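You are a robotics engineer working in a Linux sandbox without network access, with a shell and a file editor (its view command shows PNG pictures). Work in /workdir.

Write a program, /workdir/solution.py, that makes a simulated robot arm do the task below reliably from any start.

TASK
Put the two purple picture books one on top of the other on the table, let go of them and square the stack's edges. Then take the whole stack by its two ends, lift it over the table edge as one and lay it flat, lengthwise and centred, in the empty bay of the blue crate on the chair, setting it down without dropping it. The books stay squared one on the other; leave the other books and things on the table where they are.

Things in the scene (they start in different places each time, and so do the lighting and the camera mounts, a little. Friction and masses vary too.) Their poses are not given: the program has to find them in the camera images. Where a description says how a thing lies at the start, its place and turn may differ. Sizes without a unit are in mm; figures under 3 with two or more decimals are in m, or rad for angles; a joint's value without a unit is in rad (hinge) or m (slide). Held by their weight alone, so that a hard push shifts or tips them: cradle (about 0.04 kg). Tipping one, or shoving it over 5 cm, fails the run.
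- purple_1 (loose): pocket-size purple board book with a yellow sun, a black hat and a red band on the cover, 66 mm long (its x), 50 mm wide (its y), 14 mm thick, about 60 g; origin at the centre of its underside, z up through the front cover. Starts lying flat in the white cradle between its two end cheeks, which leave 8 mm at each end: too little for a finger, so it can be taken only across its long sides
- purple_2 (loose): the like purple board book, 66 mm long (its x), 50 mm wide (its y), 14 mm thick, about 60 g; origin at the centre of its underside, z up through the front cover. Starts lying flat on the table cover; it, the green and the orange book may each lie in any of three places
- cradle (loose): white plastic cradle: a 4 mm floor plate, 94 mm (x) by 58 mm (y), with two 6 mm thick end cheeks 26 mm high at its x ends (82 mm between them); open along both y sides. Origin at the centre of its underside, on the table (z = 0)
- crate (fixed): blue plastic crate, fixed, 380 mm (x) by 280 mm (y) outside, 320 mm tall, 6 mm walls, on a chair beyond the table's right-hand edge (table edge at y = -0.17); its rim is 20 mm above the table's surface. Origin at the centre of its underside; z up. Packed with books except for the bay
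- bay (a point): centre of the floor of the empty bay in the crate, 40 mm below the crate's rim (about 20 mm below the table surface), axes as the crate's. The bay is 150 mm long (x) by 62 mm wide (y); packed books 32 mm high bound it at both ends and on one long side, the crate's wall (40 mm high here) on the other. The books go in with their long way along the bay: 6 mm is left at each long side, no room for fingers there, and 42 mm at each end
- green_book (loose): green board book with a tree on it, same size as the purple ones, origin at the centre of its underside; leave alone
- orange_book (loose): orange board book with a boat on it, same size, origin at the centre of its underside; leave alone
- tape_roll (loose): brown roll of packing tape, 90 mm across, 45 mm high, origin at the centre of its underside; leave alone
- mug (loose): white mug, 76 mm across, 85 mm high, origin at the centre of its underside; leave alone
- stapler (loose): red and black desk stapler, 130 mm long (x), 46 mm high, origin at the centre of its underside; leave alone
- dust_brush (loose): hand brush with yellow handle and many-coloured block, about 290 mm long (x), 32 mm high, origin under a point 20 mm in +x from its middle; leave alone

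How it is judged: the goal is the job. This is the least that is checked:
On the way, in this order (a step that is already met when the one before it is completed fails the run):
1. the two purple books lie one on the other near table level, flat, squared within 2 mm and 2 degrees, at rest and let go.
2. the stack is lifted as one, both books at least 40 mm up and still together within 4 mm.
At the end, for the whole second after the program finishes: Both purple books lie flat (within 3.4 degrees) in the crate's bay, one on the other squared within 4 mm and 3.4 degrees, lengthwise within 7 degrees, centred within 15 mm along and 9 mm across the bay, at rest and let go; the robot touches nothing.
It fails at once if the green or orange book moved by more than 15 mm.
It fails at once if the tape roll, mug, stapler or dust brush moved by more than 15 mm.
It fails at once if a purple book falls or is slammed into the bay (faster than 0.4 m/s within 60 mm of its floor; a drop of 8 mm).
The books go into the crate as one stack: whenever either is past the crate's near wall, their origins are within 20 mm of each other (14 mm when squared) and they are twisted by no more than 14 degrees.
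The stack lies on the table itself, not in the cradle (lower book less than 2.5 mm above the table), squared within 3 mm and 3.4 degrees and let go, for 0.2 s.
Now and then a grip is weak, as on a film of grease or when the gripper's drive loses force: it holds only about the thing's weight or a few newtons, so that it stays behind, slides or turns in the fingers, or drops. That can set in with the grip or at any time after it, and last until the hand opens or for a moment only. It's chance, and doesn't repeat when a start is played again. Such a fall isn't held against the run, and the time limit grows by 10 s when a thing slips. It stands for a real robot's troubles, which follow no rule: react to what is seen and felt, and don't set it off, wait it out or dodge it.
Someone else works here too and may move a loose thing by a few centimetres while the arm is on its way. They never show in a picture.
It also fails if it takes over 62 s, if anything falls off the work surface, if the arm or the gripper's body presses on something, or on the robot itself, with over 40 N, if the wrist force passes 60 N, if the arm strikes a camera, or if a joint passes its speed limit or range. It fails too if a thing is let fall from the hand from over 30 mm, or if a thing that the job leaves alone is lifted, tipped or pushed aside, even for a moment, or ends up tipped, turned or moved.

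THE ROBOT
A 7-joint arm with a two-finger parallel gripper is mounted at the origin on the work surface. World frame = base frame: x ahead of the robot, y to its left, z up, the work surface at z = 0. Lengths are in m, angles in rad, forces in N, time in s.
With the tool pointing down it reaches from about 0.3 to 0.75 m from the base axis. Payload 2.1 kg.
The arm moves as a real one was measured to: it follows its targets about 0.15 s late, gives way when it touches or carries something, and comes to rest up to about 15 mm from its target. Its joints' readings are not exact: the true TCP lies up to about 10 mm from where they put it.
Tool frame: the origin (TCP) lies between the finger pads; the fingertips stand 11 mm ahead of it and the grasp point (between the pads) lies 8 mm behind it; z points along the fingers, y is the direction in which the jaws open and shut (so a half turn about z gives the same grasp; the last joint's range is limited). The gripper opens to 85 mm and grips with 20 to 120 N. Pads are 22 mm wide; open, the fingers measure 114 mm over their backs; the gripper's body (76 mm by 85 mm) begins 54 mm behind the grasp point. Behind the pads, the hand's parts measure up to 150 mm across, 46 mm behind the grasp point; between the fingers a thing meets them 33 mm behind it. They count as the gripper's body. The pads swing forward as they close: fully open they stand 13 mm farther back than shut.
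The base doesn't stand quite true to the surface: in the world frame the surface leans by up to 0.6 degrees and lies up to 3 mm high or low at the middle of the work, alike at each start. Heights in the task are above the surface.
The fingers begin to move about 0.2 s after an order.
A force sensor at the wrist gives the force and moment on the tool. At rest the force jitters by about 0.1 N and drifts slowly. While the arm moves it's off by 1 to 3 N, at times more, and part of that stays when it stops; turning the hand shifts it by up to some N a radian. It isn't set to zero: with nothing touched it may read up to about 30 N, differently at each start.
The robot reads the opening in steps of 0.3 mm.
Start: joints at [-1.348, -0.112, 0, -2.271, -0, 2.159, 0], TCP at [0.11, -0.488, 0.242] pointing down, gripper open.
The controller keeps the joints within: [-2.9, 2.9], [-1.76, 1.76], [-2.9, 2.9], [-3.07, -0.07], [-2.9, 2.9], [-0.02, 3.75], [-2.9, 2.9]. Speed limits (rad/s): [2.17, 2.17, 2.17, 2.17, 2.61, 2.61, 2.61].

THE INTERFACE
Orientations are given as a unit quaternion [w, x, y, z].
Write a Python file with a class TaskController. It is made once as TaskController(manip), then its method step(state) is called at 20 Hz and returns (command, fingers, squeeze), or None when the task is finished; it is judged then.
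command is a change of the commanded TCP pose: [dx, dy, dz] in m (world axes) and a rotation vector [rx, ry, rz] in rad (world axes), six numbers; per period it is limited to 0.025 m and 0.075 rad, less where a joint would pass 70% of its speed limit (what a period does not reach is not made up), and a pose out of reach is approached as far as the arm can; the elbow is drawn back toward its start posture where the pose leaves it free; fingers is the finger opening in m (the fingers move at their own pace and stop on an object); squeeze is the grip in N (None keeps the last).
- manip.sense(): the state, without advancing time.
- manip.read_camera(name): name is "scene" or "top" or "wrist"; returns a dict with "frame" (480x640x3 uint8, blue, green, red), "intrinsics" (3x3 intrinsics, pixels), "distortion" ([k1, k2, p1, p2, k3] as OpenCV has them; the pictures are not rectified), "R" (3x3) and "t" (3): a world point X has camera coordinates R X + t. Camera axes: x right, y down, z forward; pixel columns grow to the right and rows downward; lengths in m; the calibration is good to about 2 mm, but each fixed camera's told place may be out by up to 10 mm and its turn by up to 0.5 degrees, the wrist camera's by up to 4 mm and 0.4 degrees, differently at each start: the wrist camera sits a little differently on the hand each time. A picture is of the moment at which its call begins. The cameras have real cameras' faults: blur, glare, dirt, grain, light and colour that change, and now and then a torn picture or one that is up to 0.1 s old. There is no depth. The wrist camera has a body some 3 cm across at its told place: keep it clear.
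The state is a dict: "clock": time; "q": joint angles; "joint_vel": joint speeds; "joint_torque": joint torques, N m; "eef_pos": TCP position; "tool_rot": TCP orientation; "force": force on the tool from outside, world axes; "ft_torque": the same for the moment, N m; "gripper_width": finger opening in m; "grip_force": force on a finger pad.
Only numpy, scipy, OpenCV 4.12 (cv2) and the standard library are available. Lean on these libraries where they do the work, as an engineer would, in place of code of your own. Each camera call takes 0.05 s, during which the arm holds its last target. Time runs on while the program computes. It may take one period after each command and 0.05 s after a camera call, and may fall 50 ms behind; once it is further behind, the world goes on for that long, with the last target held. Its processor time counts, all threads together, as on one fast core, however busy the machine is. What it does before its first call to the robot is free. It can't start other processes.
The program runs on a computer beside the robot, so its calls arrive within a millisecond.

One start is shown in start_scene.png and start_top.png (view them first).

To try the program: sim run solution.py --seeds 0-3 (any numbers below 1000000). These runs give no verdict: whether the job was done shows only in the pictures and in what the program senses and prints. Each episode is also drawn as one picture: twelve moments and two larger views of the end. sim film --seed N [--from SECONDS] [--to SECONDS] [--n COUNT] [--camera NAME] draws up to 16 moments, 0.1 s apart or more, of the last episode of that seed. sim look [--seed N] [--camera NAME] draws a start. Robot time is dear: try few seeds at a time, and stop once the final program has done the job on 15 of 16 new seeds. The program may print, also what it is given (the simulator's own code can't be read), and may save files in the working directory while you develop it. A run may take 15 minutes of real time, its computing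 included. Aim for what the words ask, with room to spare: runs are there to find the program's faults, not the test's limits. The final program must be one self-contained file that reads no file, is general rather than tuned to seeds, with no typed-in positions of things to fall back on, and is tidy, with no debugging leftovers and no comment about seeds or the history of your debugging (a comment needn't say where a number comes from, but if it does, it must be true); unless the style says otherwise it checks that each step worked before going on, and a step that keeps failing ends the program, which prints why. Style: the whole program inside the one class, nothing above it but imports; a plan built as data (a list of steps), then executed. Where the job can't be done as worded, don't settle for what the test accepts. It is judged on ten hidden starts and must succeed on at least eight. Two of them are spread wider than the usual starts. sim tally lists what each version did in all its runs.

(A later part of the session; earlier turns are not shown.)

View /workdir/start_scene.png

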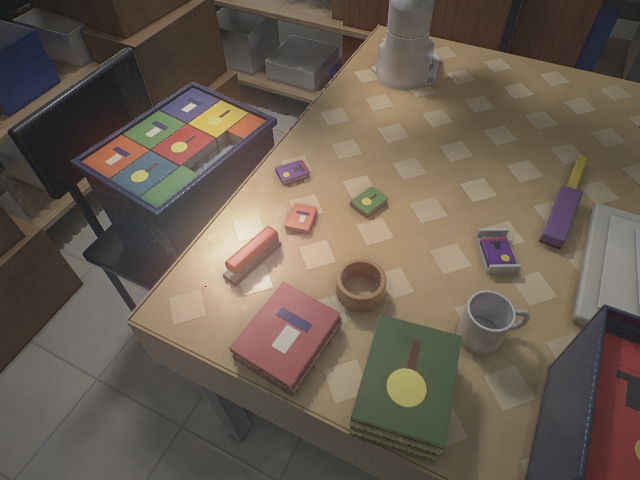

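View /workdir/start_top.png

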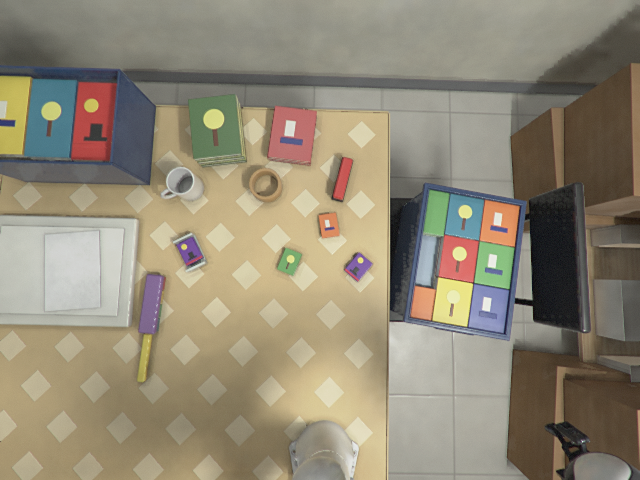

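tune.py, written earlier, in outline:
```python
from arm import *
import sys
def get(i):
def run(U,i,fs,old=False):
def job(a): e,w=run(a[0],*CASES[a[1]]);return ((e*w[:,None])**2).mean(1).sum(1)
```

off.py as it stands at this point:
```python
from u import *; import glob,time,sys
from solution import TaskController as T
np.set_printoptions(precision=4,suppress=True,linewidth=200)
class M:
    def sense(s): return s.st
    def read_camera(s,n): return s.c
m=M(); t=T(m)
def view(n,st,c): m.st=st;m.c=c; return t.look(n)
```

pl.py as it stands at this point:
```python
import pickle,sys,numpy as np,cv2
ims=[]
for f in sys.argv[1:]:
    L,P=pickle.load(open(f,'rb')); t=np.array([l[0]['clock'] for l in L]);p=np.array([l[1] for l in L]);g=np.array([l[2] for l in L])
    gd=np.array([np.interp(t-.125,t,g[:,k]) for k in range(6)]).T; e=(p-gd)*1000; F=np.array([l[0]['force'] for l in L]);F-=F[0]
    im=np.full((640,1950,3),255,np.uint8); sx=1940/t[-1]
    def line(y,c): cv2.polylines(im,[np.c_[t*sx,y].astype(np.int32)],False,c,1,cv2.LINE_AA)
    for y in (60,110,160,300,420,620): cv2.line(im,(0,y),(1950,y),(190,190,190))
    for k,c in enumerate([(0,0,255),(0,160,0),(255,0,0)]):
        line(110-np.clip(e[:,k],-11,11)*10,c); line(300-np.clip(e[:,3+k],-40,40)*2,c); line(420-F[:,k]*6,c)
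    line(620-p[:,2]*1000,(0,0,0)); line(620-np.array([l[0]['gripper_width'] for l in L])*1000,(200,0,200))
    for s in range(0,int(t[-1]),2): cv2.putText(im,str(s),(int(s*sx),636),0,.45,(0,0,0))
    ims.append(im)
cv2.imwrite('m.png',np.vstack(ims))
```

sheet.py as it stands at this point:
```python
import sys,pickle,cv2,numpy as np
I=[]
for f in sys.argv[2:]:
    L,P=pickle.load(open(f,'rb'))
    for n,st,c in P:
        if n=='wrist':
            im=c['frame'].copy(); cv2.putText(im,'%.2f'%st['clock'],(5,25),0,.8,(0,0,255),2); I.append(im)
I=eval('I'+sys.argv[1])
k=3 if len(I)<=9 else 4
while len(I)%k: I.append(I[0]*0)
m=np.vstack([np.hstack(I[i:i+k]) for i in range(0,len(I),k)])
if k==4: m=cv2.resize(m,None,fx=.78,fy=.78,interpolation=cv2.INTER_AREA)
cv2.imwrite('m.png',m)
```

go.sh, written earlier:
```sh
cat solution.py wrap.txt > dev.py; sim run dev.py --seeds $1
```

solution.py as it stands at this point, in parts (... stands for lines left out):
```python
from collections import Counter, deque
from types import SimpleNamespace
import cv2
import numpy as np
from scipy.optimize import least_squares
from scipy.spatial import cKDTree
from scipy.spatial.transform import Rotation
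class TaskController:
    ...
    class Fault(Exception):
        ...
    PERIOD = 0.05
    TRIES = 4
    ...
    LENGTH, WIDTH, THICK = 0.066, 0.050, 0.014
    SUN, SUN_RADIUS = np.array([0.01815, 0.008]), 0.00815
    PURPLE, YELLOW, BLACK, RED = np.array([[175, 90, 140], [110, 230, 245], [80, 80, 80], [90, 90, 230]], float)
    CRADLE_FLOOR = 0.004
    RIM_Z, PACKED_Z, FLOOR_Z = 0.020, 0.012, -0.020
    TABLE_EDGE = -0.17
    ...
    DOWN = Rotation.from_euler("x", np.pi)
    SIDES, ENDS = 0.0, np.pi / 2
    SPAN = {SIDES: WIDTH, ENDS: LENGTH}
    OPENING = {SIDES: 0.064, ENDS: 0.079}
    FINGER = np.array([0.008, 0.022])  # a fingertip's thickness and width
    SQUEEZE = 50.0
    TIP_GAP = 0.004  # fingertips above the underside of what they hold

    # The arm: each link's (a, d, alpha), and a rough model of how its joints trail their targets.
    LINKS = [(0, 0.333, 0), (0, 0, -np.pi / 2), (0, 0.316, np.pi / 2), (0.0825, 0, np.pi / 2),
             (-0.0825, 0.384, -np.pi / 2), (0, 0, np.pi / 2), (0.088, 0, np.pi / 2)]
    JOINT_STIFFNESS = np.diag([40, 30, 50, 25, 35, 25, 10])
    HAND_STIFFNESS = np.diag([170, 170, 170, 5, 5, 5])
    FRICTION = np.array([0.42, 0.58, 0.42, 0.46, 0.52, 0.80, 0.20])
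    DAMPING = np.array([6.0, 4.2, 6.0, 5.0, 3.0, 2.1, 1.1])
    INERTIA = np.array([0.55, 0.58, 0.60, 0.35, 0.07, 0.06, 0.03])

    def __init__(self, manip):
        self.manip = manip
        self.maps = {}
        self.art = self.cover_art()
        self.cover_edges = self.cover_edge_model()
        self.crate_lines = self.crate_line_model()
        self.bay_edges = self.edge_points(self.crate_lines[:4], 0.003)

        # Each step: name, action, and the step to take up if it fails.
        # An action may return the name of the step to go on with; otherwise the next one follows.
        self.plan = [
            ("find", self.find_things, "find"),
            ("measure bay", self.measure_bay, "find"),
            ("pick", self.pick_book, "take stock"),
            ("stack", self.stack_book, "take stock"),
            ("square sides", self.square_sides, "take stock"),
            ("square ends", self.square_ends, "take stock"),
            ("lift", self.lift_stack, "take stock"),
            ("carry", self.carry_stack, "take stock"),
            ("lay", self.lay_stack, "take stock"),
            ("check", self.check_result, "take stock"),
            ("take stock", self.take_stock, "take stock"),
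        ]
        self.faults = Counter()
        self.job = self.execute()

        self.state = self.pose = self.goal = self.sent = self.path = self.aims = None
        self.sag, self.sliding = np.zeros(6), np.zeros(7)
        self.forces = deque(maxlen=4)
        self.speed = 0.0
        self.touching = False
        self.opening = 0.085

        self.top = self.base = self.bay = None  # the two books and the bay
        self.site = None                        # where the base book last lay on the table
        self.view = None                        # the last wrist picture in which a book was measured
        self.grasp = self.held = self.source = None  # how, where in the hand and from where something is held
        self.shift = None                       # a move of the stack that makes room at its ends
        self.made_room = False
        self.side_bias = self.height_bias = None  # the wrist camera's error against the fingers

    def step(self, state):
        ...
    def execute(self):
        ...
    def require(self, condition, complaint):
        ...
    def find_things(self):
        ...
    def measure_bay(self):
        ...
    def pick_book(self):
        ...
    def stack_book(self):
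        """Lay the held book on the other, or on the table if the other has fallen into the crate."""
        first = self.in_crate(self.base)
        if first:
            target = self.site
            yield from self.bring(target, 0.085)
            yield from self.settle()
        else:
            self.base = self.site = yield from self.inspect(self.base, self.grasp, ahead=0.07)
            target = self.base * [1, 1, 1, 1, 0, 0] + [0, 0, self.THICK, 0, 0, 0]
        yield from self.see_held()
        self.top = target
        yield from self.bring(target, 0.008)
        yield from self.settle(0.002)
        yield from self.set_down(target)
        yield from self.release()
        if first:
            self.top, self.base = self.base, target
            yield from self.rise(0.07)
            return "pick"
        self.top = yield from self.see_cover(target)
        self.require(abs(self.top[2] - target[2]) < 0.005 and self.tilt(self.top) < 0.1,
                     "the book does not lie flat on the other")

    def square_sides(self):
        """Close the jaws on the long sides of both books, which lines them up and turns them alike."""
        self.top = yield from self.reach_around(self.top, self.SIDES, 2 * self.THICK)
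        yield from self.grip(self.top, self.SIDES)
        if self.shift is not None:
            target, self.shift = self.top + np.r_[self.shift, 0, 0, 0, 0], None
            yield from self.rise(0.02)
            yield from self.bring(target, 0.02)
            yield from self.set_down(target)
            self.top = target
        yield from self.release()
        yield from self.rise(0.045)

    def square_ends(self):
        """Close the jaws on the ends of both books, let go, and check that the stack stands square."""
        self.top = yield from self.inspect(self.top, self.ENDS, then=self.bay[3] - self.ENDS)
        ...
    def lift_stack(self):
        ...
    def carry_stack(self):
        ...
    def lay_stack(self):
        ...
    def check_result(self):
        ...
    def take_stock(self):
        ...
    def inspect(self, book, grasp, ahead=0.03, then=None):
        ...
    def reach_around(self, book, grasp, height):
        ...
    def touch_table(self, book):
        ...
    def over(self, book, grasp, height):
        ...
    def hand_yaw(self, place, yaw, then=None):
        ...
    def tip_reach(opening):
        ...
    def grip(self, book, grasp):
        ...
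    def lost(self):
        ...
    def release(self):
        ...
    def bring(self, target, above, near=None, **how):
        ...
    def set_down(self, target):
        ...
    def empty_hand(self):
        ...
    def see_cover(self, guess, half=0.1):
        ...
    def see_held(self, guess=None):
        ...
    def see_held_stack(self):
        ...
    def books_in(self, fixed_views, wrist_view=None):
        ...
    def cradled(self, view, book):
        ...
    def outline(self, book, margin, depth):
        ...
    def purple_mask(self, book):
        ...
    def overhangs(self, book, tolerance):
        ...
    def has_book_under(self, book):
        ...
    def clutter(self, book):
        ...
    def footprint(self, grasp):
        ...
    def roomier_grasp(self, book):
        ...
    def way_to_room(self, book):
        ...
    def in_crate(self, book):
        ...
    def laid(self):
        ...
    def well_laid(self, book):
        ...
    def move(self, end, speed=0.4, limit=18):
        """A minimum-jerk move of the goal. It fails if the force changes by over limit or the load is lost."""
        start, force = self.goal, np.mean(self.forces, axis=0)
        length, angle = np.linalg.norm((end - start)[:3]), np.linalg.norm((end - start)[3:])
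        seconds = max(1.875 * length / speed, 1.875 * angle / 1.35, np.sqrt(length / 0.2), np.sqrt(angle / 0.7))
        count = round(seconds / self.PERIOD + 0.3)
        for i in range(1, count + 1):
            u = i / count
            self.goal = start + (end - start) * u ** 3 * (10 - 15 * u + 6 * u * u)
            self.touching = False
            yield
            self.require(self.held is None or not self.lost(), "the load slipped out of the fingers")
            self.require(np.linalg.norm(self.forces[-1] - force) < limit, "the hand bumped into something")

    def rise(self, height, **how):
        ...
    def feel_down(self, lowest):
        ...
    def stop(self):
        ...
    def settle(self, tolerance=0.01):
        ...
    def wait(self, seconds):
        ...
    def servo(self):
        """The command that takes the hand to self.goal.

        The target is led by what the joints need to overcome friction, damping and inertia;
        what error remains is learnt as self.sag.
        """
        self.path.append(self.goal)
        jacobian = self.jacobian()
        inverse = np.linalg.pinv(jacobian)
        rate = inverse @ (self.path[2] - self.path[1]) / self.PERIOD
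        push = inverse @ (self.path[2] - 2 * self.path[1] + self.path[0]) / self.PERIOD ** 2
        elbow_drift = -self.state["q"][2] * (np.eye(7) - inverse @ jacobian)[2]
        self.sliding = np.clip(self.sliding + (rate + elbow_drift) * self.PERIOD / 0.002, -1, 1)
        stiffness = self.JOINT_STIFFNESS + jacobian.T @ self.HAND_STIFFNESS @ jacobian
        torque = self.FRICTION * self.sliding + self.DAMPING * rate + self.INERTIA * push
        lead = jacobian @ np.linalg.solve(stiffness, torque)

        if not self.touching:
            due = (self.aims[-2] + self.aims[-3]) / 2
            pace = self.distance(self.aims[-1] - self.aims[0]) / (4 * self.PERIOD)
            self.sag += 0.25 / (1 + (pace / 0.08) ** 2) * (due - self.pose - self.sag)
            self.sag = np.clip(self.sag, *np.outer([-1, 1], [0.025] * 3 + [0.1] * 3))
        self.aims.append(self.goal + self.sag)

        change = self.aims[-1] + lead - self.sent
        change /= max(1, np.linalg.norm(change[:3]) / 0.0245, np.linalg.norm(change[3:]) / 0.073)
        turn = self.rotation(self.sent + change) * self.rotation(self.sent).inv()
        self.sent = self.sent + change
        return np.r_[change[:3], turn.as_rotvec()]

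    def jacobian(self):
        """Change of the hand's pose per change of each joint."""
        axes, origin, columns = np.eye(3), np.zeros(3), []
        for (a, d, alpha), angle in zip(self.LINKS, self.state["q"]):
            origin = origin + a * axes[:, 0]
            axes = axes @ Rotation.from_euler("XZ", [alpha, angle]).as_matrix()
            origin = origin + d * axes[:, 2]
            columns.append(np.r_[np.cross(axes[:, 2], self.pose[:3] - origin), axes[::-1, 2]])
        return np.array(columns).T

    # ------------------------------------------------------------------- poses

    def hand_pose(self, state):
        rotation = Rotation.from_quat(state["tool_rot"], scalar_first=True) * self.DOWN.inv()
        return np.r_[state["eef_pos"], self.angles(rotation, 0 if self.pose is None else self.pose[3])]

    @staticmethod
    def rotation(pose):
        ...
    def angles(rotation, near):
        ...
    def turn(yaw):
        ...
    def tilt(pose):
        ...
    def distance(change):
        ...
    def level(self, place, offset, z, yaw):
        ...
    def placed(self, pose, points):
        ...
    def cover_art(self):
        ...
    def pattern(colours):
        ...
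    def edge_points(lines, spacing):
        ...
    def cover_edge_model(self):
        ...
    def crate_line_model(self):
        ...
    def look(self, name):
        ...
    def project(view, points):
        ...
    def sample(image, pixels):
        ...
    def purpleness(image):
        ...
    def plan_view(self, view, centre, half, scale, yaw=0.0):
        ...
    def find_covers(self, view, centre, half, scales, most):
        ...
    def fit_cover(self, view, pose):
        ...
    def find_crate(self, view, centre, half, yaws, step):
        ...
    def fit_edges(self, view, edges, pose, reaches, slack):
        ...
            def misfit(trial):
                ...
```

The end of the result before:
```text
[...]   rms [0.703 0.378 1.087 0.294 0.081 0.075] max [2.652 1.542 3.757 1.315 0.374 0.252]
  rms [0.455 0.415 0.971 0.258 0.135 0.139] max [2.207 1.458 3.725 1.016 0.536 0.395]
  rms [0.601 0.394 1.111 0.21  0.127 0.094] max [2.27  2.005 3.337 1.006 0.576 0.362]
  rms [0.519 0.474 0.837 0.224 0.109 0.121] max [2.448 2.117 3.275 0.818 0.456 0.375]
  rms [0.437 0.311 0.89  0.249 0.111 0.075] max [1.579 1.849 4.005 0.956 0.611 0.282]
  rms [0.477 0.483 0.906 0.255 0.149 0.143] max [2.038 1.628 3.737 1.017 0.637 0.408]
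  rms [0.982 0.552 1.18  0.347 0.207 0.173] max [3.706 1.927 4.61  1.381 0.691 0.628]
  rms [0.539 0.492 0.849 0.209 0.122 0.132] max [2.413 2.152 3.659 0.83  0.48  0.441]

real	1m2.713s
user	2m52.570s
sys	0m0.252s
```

```bash
cd /workdir; cat > tune2.py <<'E'
from tune import *
from multiprocessing import Pool
mu=np.log([1.4,2.1,1.1,1.25,1.6,2.2,.43, 18,10,17,11.3,11.5,7,2.4, 6,.9,.09, .12,.1,.0005,1,1e-6,.5]);U1=mu.copy()
sg=np.r_[np.ones(14)*.07,.15,.2,.2,.2,.3,0,0,0,0]
with Pool(4) as p:
    for it in range(8):
        U=mu+sg*rng.normal(size=(100,len(mu)));U[0]=mu;c=np.sum(p.map(job,[(U,k) for k in range(8)]),0)+.15*((U-U1)**2).sum(1);b=U[np.argsort(c)[:20]];mu=b.mean(0);sg=.6*sg+.4*b.std(0)*1.1;print(it,c[0]/8,end=' ')
print(np.exp(mu).round(4).tolist());show(mu)
E
OMP_NUM_THREADS=1 python3 tune2.py
```

```text
0 1.434938573686905 1 1.392721331191519 2 1.3526235852306143 3 1.3137734951463975 4 1.2924829330899232 5 1.280783743980946 6 1.272597945620038 7 1.2772259261748766 [1.504, 2.1323, 1.2188, 1.2766, 1.5711, 2.3666, 0.441, 18.7205, 9.7977, 19.0301, 12.6009, 11.3825, 7.283, 2.4657, 6.1666, 0.9136, 0.0807, 0.1327, 0.1456, 0.0005, 1.0, 0.0, 0.5]
  rms [0.757 0.403 1.148 0.271 0.103 0.079] max [2.309 1.466 3.883 1.244 0.495 0.293]
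  rms [0.508 0.458 1.006 0.231 0.196 0.165] max [2.424 1.618 3.749 1.05  0.78  0.42 ]
  rms [0.712 0.409 1.139 0.168 0.17  0.109] max [3.034 1.397 3.59  0.758 0.793 0.322]
  rms [0.579 0.448 0.945 0.236 0.165 0.173] max [2.368 2.32  3.4   0.912 0.706 0.785]
  rms [0.545 0.327 1.039 0.217 0.145 0.084] max [1.626 1.814 3.878 1.324 0.687 0.33 ]
  rms [0.452 0.415 0.97  0.23  0.208 0.167] max [2.026 1.394 3.466 1.048 0.889 0.441]
  rms [0.92  0.508 1.161 0.29  0.159 0.167] max [3.301 1.797 4.703 1.503 0.613 0.649]
  rms [0.595 0.444 0.962 0.204 0.185 0.171] max [2.256 2.234 3.637 0.756 0.731 0.712]
```

```bash
cd /workdir; python3 - <<'E'
s=open('solution.py').read()
a=s.index("    JOINT_STIFFNESS =");b=s.index("    def __init__")
s=s[:a]+'''    JOINT_STIFFNESS = np.diag([110, 95, 130, 58, 115, 72, 20])
    HAND_STIFFNESS = np.diag([630, 630, 630, 10, 10, 10])
    FRICTION = np.array([1.45, 2.1, 1.2, 1.25, 1.6, 2.3, 0.43])
    DAMPING = np.array([18.5, 10.0, 18.5, 12.5, 11.5, 7.2, 2.4])
    JOINT_INERTIA = np.diag([0.9, 0.9, 0.9, 0.9, 0.08, 0.08, 0.08])
    WRIST_MASS, WRIST_HEIGHT = 6.0, 0.25

'''+s[b:]
a=s.index("        self.path.append(self.goal)\n        jacobian");b=s.index("        change = self.aims[-1] + lead")
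s=s[:a]+'''        correction = np.zeros(6)
        if not self.touching:
            due = (self.aims[-2] + self.aims[-3]) / 2
            pace = self.distance(self.aims[-1] - self.aims[0]) / (4 * self.PERIOD)
            sag = self.sag + 0.13 / (1 + (pace / 0.14) ** 2) * (due - self.pose - self.sag)
            correction = np.clip(sag, -self.MOST_SAG, self.MOST_SAG) - self.sag
        self.sag += correction
        self.aims.append(self.goal + self.sag)
        self.path.append(self.goal)

        jacobian, wrist = self.jacobians()
        inverse = np.linalg.pinv(jacobian)
        rate = inverse @ (self.path[2] - self.path[1]) / self.PERIOD
        push = inverse @ (self.path[2] - 2 * self.path[1] + self.path[0]) / self.PERIOD ** 2
        elbow_drift = -self.state["q"][2] * (np.eye(7) - inverse @ jacobian)[2]
        travel = (rate + elbow_drift) * self.PERIOD + inverse @ correction
        self.sliding = np.clip(self.sliding + travel / 0.0005, -1, 1)
        inertia = self.JOINT_INERTIA + self.WRIST_MASS * wrist.T @ wrist
        stiffness = self.JOINT_STIFFNESS + jacobian.T @ self.HAND_STIFFNESS @ jacobian
        torque = self.FRICTION * self.sliding + self.DAMPING * rate + inertia @ push
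        lead = jacobian @ np.linalg.solve(stiffness, torque)

'''+s[b:]
s=s.replace("    WRIST_MASS, WRIST_HEIGHT = 6.0, 0.25\n","    WRIST_MASS, WRIST_HEIGHT = 6.0, 0.25\n    MOST_SAG = np.array([0.025, 0.025, 0.025, 0.1, 0.1, 0.1])\n")
a=s.index("    def jacobian(self)");b=s.index("    # ------------------------------------------------------------------- poses")
s=s[:a]+'''    def jacobians(self):
        """Change of the hand's pose, and of the wrist's place, per change of each joint."""
        frame, origin, axes, origins = np.eye(3), np.zeros(3), [], []
        for (a, d, alpha), angle in zip(self.LINKS, self.state["q"]):
            origin = origin + a * frame[:, 0]
            frame = frame @ Rotation.from_euler("XZ", [alpha, angle]).as_matrix()
            origin = origin + d * frame[:, 2]
            axes.append(frame[:, 2])
            origins.append(origin)
        levers = self.pose[:3] - np.array(origins)
        hand = np.c_[np.cross(axes, levers), np.fliplr(axes)]
        return hand.T, np.cross(axes, levers + [0, 0, self.WRIST_HEIGHT]).T

'''+s[b:]
open('solution.py','w').write(s)
E
cat > t6.py <<'E'
from off import *
for f in sorted(glob.glob('d/r*'))[-int(sys.argv[1]):]:
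  L,P=pickle.load(open(f,'rb')); t.pose=None
  v=view(*P[0]);bay=t.find_crate(v,np.array([.52,-.33,0]),.18,np.radians(np.arange(-36,37,2.)),.005).pose
  v=view(*P[2]);k=t.find_crate(v,bay,.045,bay[3]+np.radians(np.arange(-4,5,1.)),.003);sl=(.02,.02,.02,.1,.001,.001);bay,q=t.fit_edges(v,t.bay_edges,k.pose,(.009,.006,.003),sl)
  v=view(*P[-1]);b2,q2=t.fit_edges(v,t.bay_edges,bay,(.006,.003),sl);p,_=t.fit_cover(v,t.find_covers(v,bay[:3]+[0,0,.008],(.1,.1),(.96,1,1.04),3)[0].pose)
  R=t.turn(bay[3]);print('bay shift',(b2-bay)[:2]@R*1e3,(b2-bay)[2]*1e3,q,q2,'book in bay',(p-b2)[:2]@R*1e3,(p-b2)[2]*1e3-8)
E
python3 t6.py 4; mv d/r* old/; sh go.sh 4-7
```

```text
bay shift [-0.3638  0.5246] 0.6525293502921865 0.7283950617283951 0.7469135802469136 book in bay [ 2.7286 -2.158 ] 1.0267762425091789
bay shift [-0.0629  0.6307] 0.3830492666260059 0.9444444444444444 0.9197530864197531 book in bay [ 0.7574 -2.3584] 1.1763125793812286
bay shift [-0.1471  0.33  ] -0.23326539254424003 1.0 0.9691358024691358 book in bay [ 0.1532 -2.261 ] 1.2319331315758308
bay shift [0.0392 0.8604] 0.7006892827052698 0.8641975308641975 0.8827160493827161 book in bay [ 0.2159 -3.0467] 0.6847625762431981
seed 4: ran (30.22 s, 0.12 s of it while the program computed)
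  peaks (forces smoothed over 0.04 s; joint_speed as a share of its limit): {'wrist_N': 10.7, 'joint_speed': 0.6}
  printed:
    28.9 s: the stack lies in the bay.
    find@0.0 measure bay@0.1 pick@2.7 [w48.7 [ 0.3  0.  -0.9  2.4 -0.   0. ]] stack@9.8 [down True [-0.4 -0.8 -0.6]] square sides@12.6 [w49.0 [-2.1  0.  11.6  5.8 -0.  -0. ]] square ends@14.6 [w65.1 [  -0.2   -0.2   16.4 1574.6   -0.     0. ]] lift@20.6 [w65.1 [  -0.1   -0.2   16.6 1572.9   -0.     0. ]] carry@22.0 lay@24.1 [down True [ 0.5 -0.2  1.9]] check@28.0 [FINAL [  0.8  -1.6   2.8   3.6  46.6 -53.8]]
    bias 6.533711726937873e-06 0.002384207720939107 minshare 0.79 d/r1799215921750576688.pkl
seed 5: ran (36.83 s, 0.13 s of it while the program computed)
  peaks (forces smoothed over 0.04 s; joint_speed as a share of its limit): {'wrist_N': 14.75, 'joint_speed': 0.5}
  printed:
    8.9 s: step 'pick' failed: the hand bumped into something
    35.5 s: the stack lies in the bay.
    find@0.0 measure bay@0.1 pick@2.6 take stock@8.9 pick@10.5 [w48.4 [ 0.4  1.1 -1.8 -5.8 -0.   0. ]] stack@14.7 [down True [ 0.6  0.4 -1.1]] square sides@19.5 [w49.0 [-2.5  1.  13.4 -0.5 -0.  -0. ]] square ends@21.5 [w65.1 [   0.7    0.8   17.2 1575.3    0.     0. ]] lift@27.5 [w65.1 [   1.1    0.8   17.6 1574.5    0.     0. ]] carry@29.0 lay@30.8 [down True [-0.4  0.2  1.5]] check@34.6 [FINAL [  0.9  -1.5   2.1  -2.   11.5 -31.9]]
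    bias 0.0010874167374953431 0.0012277783147190248 minshare 0.70 d/r1799215928801337978.pkl
seed 6: ran (31.29 s, 0.09 s of it while the program computed)
  peaks (forces smoothed over 0.04 s; joint_speed as a share of its limit): {'wrist_N': 11.3, 'joint_speed': 0.69}
  printed:
    29.9 s: the stack lies in the bay.
    find@0.0 measure bay@0.1 pick@2.5 [w48.7 [ 0.   1.1  4.7  4.8 -0.   0. ]] stack@10.4 [down True [-0.6  1.3 -1.8]] square sides@13.9 [w49.0 [-2.6  1.3 17.6  4.8 -0.  -0. ]] square ends@15.9 [w65.1 [  -0.9    1.    21.8 1569.2   -0.     0. ]] lift@21.6 [w65.1 [  -1.7    1.    22.1 1575.2   -0.     0. ]] carry@23.5 lay@25.4 [down True [-0.5  0.3  2.5]] check@29.1 [FINAL [  0.1  -1.6   2.9  -0.2  19.  -48.6]]
    bias 0.0011421644115792852 -0.003261026587094827 minshare 0.79 d/r1799215921256794310.pkl
seed 7: ran (32.23 s, 0.08 s of it while the program computed)
  peaks (forces smoothed over 0.04 s; joint_speed as a share of its limit): {'wrist_N': 11.53, 'joint_speed': 0.55}
  printed:
    30.9 s: the stack lies in the bay.
    find@0.0 measure bay@0.1 pick@2.6 [w48.7 [-0.1 -1.3  4.3  6.9 -0.  -0. ]] stack@10.6 [down True [ 0.2  0.  -0.2]] square sides@14.6 [w49.2 [-1.  -1.1 16.8  2.2 -0.  -0. ]] square ends@16.7 [w65.1 [  -2.    -1.4   21.  1572.8   -0.     0. ]] lift@22.3 [w65.1 [  -2.5   -1.4   21.  1573.7   -0.     0. ]] carry@24.2 lay@26.3 [down True [-0.3  0.1  1.9]] check@30.0 [FINAL [  0.7  -2.1   1.6   2.4  17.6 -41.5]]
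    bias -0.0012838858086361737 -0.001764998998215958 minshare 0.78 d/r1799215920777683886.pkl
seed 4 drawn, picture: /workdir/pics/film_11_4.png
seed 5 drawn, picture: /workdir/pics/film_11_5.png
seed 6 drawn, picture: /workdir/pics/film_11_6.png
seed 7 drawn, picture: /workdir/pics/film_11_7.png
4 run
```

```bash
cd /workdir; python3 t6.py 4; python3 pl.py d/r1799215928801337978.pkl d/r1799215921256794310.pkl; cp m.png m2.png; python3 sheet.py '[2:8]+I[-3:]' d/r1799215928801337978.pkl; python3 -c "
import pickle,numpy as np
np.set_printoptions(precision=1,suppress=True,linewidth=200)
L,P=pickle.load(open('d/r1799215928801337978.pkl','rb'))
for st,p,g,sag,o,se,n in L:
  if 7.6<st['clock']<9.3: print('%.2f'%st['clock'],'%.1f'%(p[2]*1000),(p-g)*1000,(se-g)*1000,st['force'],'%.1f %.1f'%(st['gripper_width']*1000,st['grip_force']))
"
```

View /workdir/m2.png

View /workdir/m.png

```text
bay shift [-0.2112  0.8735] 0.7048428948778244 0.9259259259259259 0.9074074074074074 book in bay [ 0.9018 -2.9621] 0.9110119044433791
bay shift [-0.018   0.6915] 1.0260991774341897 0.7901234567901234 0.8209876543209876 book in bay [ 0.1689 -2.3183] 1.8188532644644848
bay shift [-0.0924  0.6844] 0.3473657823509172 0.808641975308642 0.7962962962962963 book in bay [ 0.9354 -2.3148] 2.4886929823716084
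bay shift [-0.2752  0.8325] 0.7879362304928934 0.8209876543209876 0.8395061728395061 book in bay [ 1.1369 -2.3465] 1.3714852518507126
7.63 32.8 [-1.3 -1.3 -2.9  3.2  2.2 -5.6] [-0.8  2.2  3.1  9.3 -8.  20.5] [  1.9 -13.7  -2.8] 78.0 0.0
7.68 32.7 [-0.4 -1.5 -2.9  2.7  2.5 -4.8] [ -3.8   2.1   4.1  10.3 -10.8  21.5] [  1.7 -13.5  -2.9] 78.0 0.0
7.78 33.3 [ 1.  -1.4 -2.4  1.6  2.1 -3. ] [-1.4  2.3  3.9  8.  -9.7 21.8] [  2.4 -13.6  -2.5] 78.0 0.0
7.83 33.7 [ 1.1 -1.2 -1.8  1.5  1.7 -2.5] [ 1.7  2.7  2.9  6.4 -7.3 21.3] [  2.4 -13.5  -2.7] 78.0 0.0
7.88 34.0 [ 0.4 -0.9 -0.7  1.7  1.1 -1.9] [ 0.4  4.9 -5.6  6.3  0.7 19.3] [  2.9 -13.7  -2.4] 78.0 0.0
7.93 34.3 [-0.5 -0.6  1.2  1.6  0.9 -1.7] [ 2.   6.7 -7.3  5.5  1.1 19. ] [  1.8 -13.5  -2.7] 78.0 0.0
7.98 34.4 [-0.7 -0.5  3.9  0.8  1.  -1.6] [ 3.8  8.7 -8.1  4.3 -0.1 18.8] [  2.2 -12.7  -1.6] 78.0 0.0
8.03 33.9 [-0.8 -0.9  6.6 -0.   1.8 -2.4] [  4.4   9.1  -8.3  -0.9 -12.5  13.3] [  2.3 -13.   -2.4] 78.0 0.0
8.08 32.5 [-0.7 -1.6  8.9 -1.   2.4 -3.7] [  4.6   9.5  -7.7  -4.8 -14.7  14.4] [  2.5 -13.8  -1.9] 78.0 0.0
8.13 30.4 [-0.5 -1.9 10.5 -1.6  1.9 -3.8] [  4.8   9.8  -6.4  -4.1 -16.3  15.6] [  2.5 -13.4  -1.9] 78.0 0.0
8.18 27.5 [-0.3 -1.9 10.8 -1.4  0.6 -3.5] [  4.7   9.9  -4.9  -3.5 -17.1  16.6] [  2.7 -13.7  -2.4] 78.0 0.0
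8.23 24.0 [-0.4 -1.7  9.9 -0.5 -0.8 -3. ] [  4.5   9.7  -3.2  -3.  -17.1  17.1] [  2.7 -13.   -2.8] 78.0 0.0
8.28 20.3 [-0.6 -1.1  7.9  0.9 -2.  -2.3] [ 4.1  9.5 -1.7  0.8 -6.1 23.6] [  2.2 -13.4  -3. ] 78.0 0.0
8.33 16.9 [-0.9 -0.6  5.2  2.4 -2.9 -1.6] [ 4.   9.  -1.   7.4 -4.5 23.2] [  2.2 -13.   -2.6] 78.0 0.0
8.38 14.2 [-1.  -0.1  2.6  3.4 -3.6 -1.1] [ 3.8  8.6 -1.5  6.8 -2.5 22.1] [  1.9 -13.4  -4.1] 78.0 0.0
8.43 12.4 [-1.1  0.3  1.7  2.8 -3.2 -0.4] [ 3.9  8.8 -7.7  5.2  1.  19.2] [  2.2 -13.3  -3.2] 78.0 0.0
8.48 11.6 [-0.8  0.3  1.9  1.5 -2.4  0. ] [ 4.2  8.9 -4.5  5.9 -1.5 21.2] [  2.  -13.2  -2.9] 78.0 0.0
8.53 11.3 [-0.3  0.1  2.7  0.4 -1.6  0.3] [ 4.2  8.9 -4.6  5.9 -1.5 21.2] [  2.2 -13.1  -2.2] 78.0 0.0
8.58 10.7 [ 0.2 -0.4  3.1 -0.7 -0.6 -0.1] [ 4.2  8.9 -4.7  6.  -1.5 21.1] [  2.8 -12.7  -2.1] 78.0 0.0
8.63 9.6 [ 0.5 -0.9  3.  -1.5  0.6 -0.5] [ 4.1  9.  -4.7  6.2 -1.7 21.2] [  2.3 -13.   -2.5] 78.0 0.0
8.68 8.5 [ 0.7 -1.2  2.9 -1.9  1.3 -0.6] [ 4.1  9.1 -4.8  6.4 -1.9 21.2] [  2.7 -13.7  -3. ] 78.0 0.0
8.73 7.4 [ 0.7 -1.2  2.8 -2.1  1.9 -0.4] [ 4.   9.2 -4.8  6.6 -2.3 21.2] [  3.  -13.6  -2.6] 78.0 0.0
8.78 6.3 [ 0.6 -1.1  2.7 -2.1  2.3 -0.2] [ 3.9  9.3 -4.8  6.9 -2.6 21.2] [  2.8 -13.5  -2.2] 78.0 0.0
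8.83 5.2 [ 0.4 -0.9  2.6 -2.   2.4 -0. ] [ 3.9  9.4 -4.8  7.1 -3.  21.1] [  2.4 -13.3  -2.1] 78.0 0.0
8.88 4.9 [ 0.4 -0.6 -0.4 -1.6  1.7  0.4] [ 1.6  6.1  4.4  8.9 -3.1 13.6] [ -1.5 -20.3   7.7] 78.0 4.7
8.93 4.8 [ 0.   0.  -0.3  0.   1.4 -0.1] [ 1.1  5.4  5.2  9.3 -4.  13.4] [ -2.  -20.7  10.3] 78.0 6.2
8.98 5.0 [ 0.1  0.1 -2.3  0.2  0.8 -0.2] [-2.4  0.8 13.4 11.4  4.2 -2.7] [ -1.9 -19.6   5.3] 78.0 3.8
9.03 5.3 [ 0.2  0.5 -6.7  0.6  0.2  0.3] [-5.1  1.1 19.6 13.1  8.5  0.3] [  2.2 -13.4  -2.4] 78.0 0.0
9.08 5.7 [  0.2   1.1 -13.8   0.9  -0.2   1.2] [-4.1 -2.2 23.1  8.1 14.3  1.2] [  1.8 -13.3  -2.8] 78.0 0.0
9.13 7.6 [  0.5   2.1 -22.    1.5  -1.5   3.3] [-5.2 -3.6 24.3  7.6 18.7 -1.9] [  1.8 -13.1  -3.8] 78.0 0.0
9.18 11.9 [  1.    3.2 -29.3   1.8  -2.2   5.6] [-6.  -4.7 23.2  6.9 23.2 -5.6] [  1.3 -12.8  -4. ] 78.0 0.0
9.23 19.5 [  2.1   3.8 -34.1   0.7  -1.8   7. ] [-6.5 -5.2 20.1  6.3 27.  -9.1] [  1.  -13.   -4.5] 78.0 0.0
9.28 29.9 [  3.4   3.6 -35.3  -0.8  -0.8   6.5] [ -6.6  -5.2  15.5   5.8  29.8 -11.7] [  1.2 -13.6  -4. ] 78.0 0.0
```

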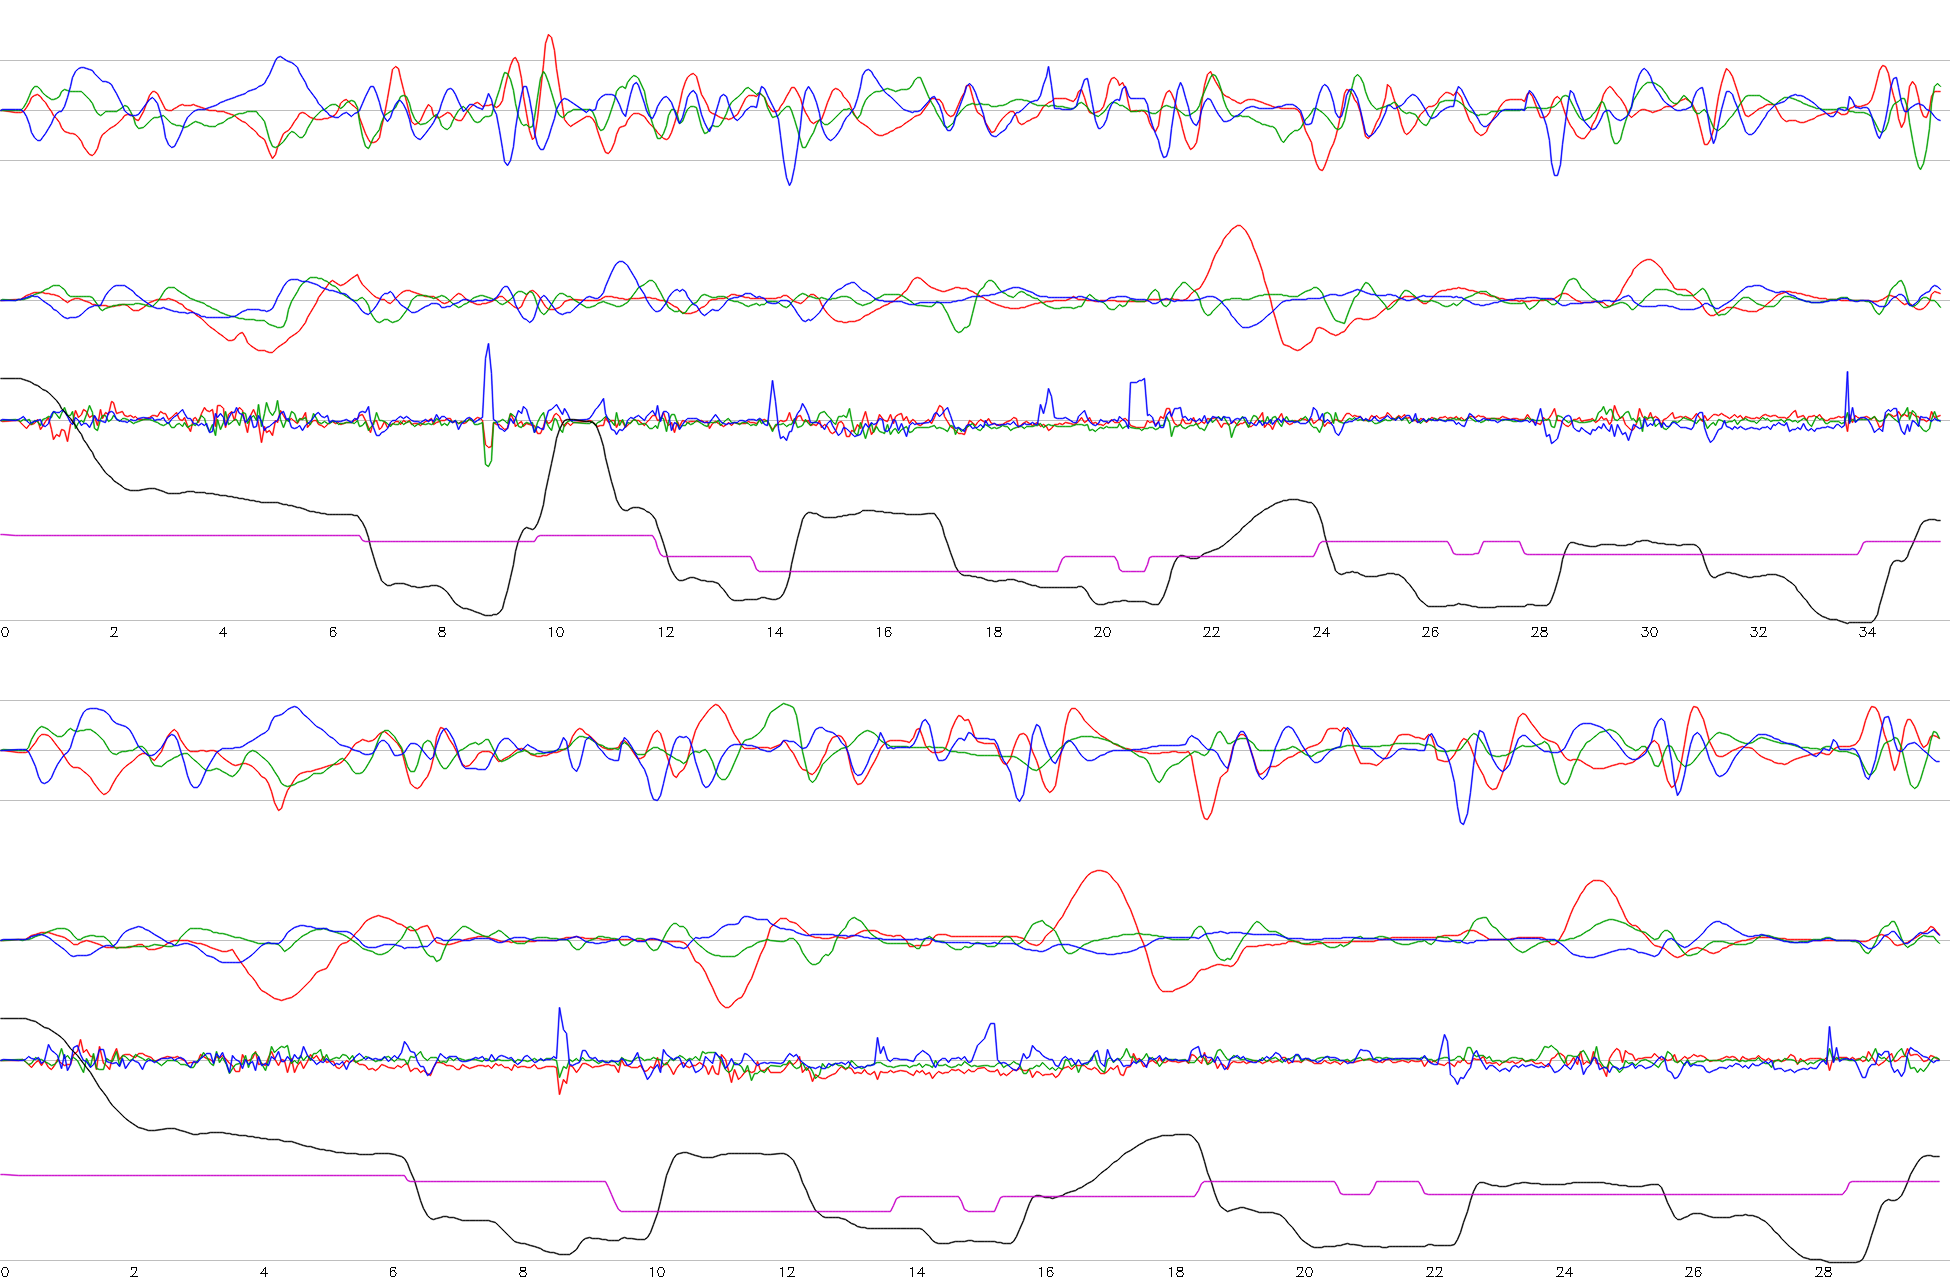

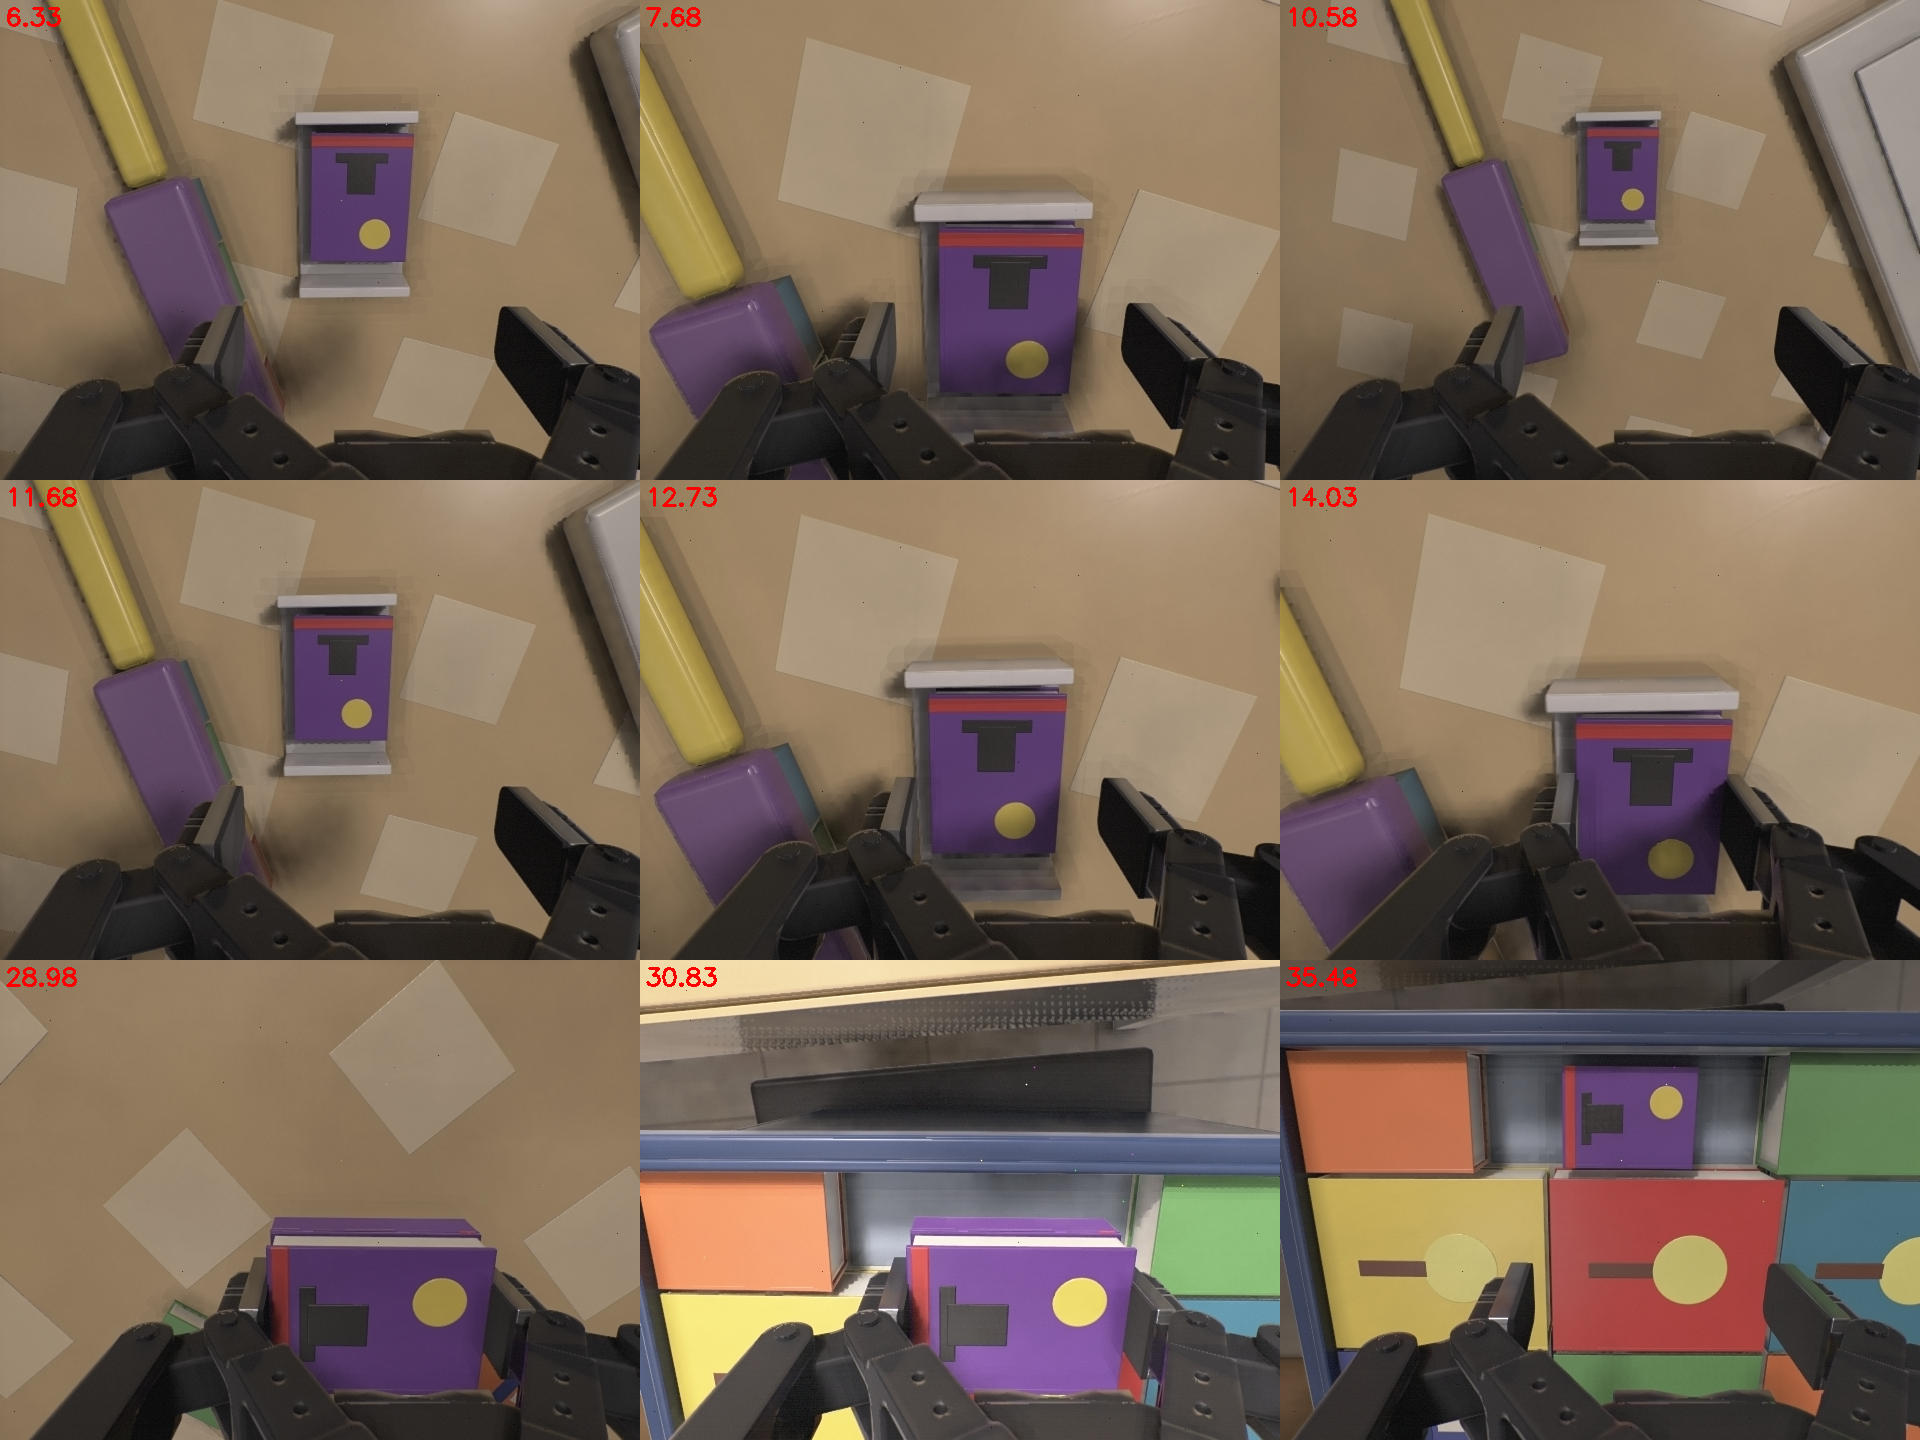

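```bash
cd /workdir; python3 - <<'E'
s=open('solution.py').read()
s=s.replace('''        start, force = self.goal, np.mean(self.forces, axis=0)
''','''        start, force = self.goal, np.median(self.forces, axis=0)
        if self.touching:
            limit += 15
''')
s=s.replace("deque(maxlen=4)","deque(maxlen=5)")
s=s.replace('''        yield from self.release()
        yield from self.rise(0.06)

    def check_result(self):
''','''        yield from self.release()
        self.top = yield from self.see_cover(target)
        self.well_laid(self.top)
        yield from self.rise(0.06)

    def check_result(self):
''')
open('solution.py','w').write(s)
E
sh go.sh 8-11
```

```text
seed 8: ran (31.44 s, 0.14 s of it while the program computed)
  peaks (forces smoothed over 0.04 s; joint_speed as a share of its limit): {'wrist_N': 10.65, 'joint_speed': 0.5}; upsets: ['purple_2 was moved 16 mm at 3.6 s']
  printed:
    30.1 s: the stack lies in the bay.
    find@0.0 measure bay@0.1 pick@2.5 [w48.7 [  0.4  -1.4   3.1 -13.   -0.    0. ]] stack@9.8 [down True [ 0.7 -0.1 -1.3]] square sides@14.5 [w49.0 [-1.5 -1.4 15.7  0.3 -0.  -0. ]] square ends@16.7 [w65.1 [  -0.1   -1.7   20.5 1567.3   -0.     0. ]] lift@22.3 [w65.1 [  -0.5   -1.7   21.3 1565.6   -0.     0. ]] carry@24.2 lay@25.4 [down True [-0.1  0.3  2.9]] [FINAL [  0.4  -0.    2.7  -2.  -11.3 -22.1]] check@29.2 [FINAL [  0.9  -1.6   3.4  -4.3  24.7 -56.9]]
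    bias -0.0013872871925127484 -0.0015826720866226694 minshare 0.74 d/r1799216032200646213.pkl
seed 9: ran (32.76 s, 0.06 s of it while the program computed)
  peaks (forces smoothed over 0.04 s; joint_speed as a share of its limit): {'wrist_N': 9.6, 'joint_speed': 0.54}; upsets: ['purple_2 was moved 22 mm at 4.4 s']
  printed:
    31.4 s: the stack lies in the bay.
    find@0.0 measure bay@0.1 pick@2.7 [w48.4 [-1.7  1.6  0.3  7.2 -0.   0. ]] stack@10.9 [down True [-0.6 -0.  -1. ]] square sides@15.2 [w49.0 [-0.6  1.8 15.2 -0.  -0.  -0. ]] square ends@17.2 [w65.1 [  -1.2    1.4   19.7 1575.4   -0.    -0. ]] lift@22.9 [w65.1 [  -1.     1.3   21.1 1572.3   -0.     0. ]] carry@24.3 lay@26.2 [down True [ 0.3 -0.3  2.1]] [FINAL [ 0.4 -0.4  2.2  0.2 -4.1 -9.2]] check@30.2 [FINAL [  0.4  -1.5   1.5   0.4 -24.2  -4.7]]
    bias 0.0015858103416941602 -0.0015538275764307623 minshare 0.78 d/r1799216034875615271.pkl
seed 10: ran (33.69 s, 0.09 s of it while the program computed)
  peaks (forces smoothed over 0.04 s; joint_speed as a share of its limit): {'wrist_N': 9.84, 'joint_speed': 0.51}
  printed:
    32.3 s: the stack lies in the bay.
    find@0.0 measure bay@0.1 pick@2.7 [w48.4 [-2.5 -2.6 -2.8 -0.9 -0.  -0. ]] stack@10.4 [down True [-1.2  0.6 -1.3]] square sides@14.8 [w49.2 [-1.7 -2.4 13.3 -3.4 -0.  -0. ]] square ends@16.9 [w65.1 [  -0.2   -2.6   18.4 1571.2   -0.    -0. ]] lift@22.9 [w65.1 [  -1.9   -2.6   17.8 1573.1   -0.    -0. ]] carry@24.8 lay@27.5 [down True [-0.2  0.2  1.8]] [FINAL [  0.4  -0.    1.8   4.  -10.5 -19.9]] check@31.3 [FINAL [  0.4  -1.5   2.3   1.4  26.9 -32.6]]
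    bias -0.002573336336729667 0.0013050670450267818 minshare 0.85 d/r1799216031032414178.pkl
seed 11: ran (32.94 s, 0.09 s of it while the program computed)
  peaks (forces smoothed over 0.04 s; joint_speed as a share of its limit): {'wrist_N': 10.81, 'joint_speed': 0.48}
  printed:
    31.6 s: the stack lies in the bay.
    find@0.0 measure bay@0.1 pick@2.3 [w48.7 [ 0.2  0.9  1.3  1.9 -0.   0. ]] stack@10.6 [down True [-1.2  0.2 -0.8]] square sides@16.4 [w49.0 [ 0.2  1.1 13.3  1.   0.  -0. ]] square ends@18.3 [w65.1 [  -0.9    0.8   16.9 1568.5   -0.     0. ]] lift@24.0 [w65.1 [  -0.9    0.8   17.  1567.5   -0.     0. ]] carry@25.4 lay@26.9 [down True [ 0.2 -0.2  2.2]] [FINAL [  0.4  -0.1   2.2   6.3  -9.2 -20.8]] check@30.7 [FINAL [  1.4  -1.7   2.9   2.9  34.9 -51. ]]
    bias 0.0009434021548144066 0.0008233502537470993 minshare 0.79 d/r1799216031654711458.pkl
seed 8 drawn, picture: /workdir/pics/film_15_8.png
seed 9 drawn, picture: /workdir/pics/film_15_9.png
seed 10 drawn, picture: /workdir/pics/film_15_10.png
seed 11 drawn, picture: /workdir/pics/film_15_11.png
4 run
```

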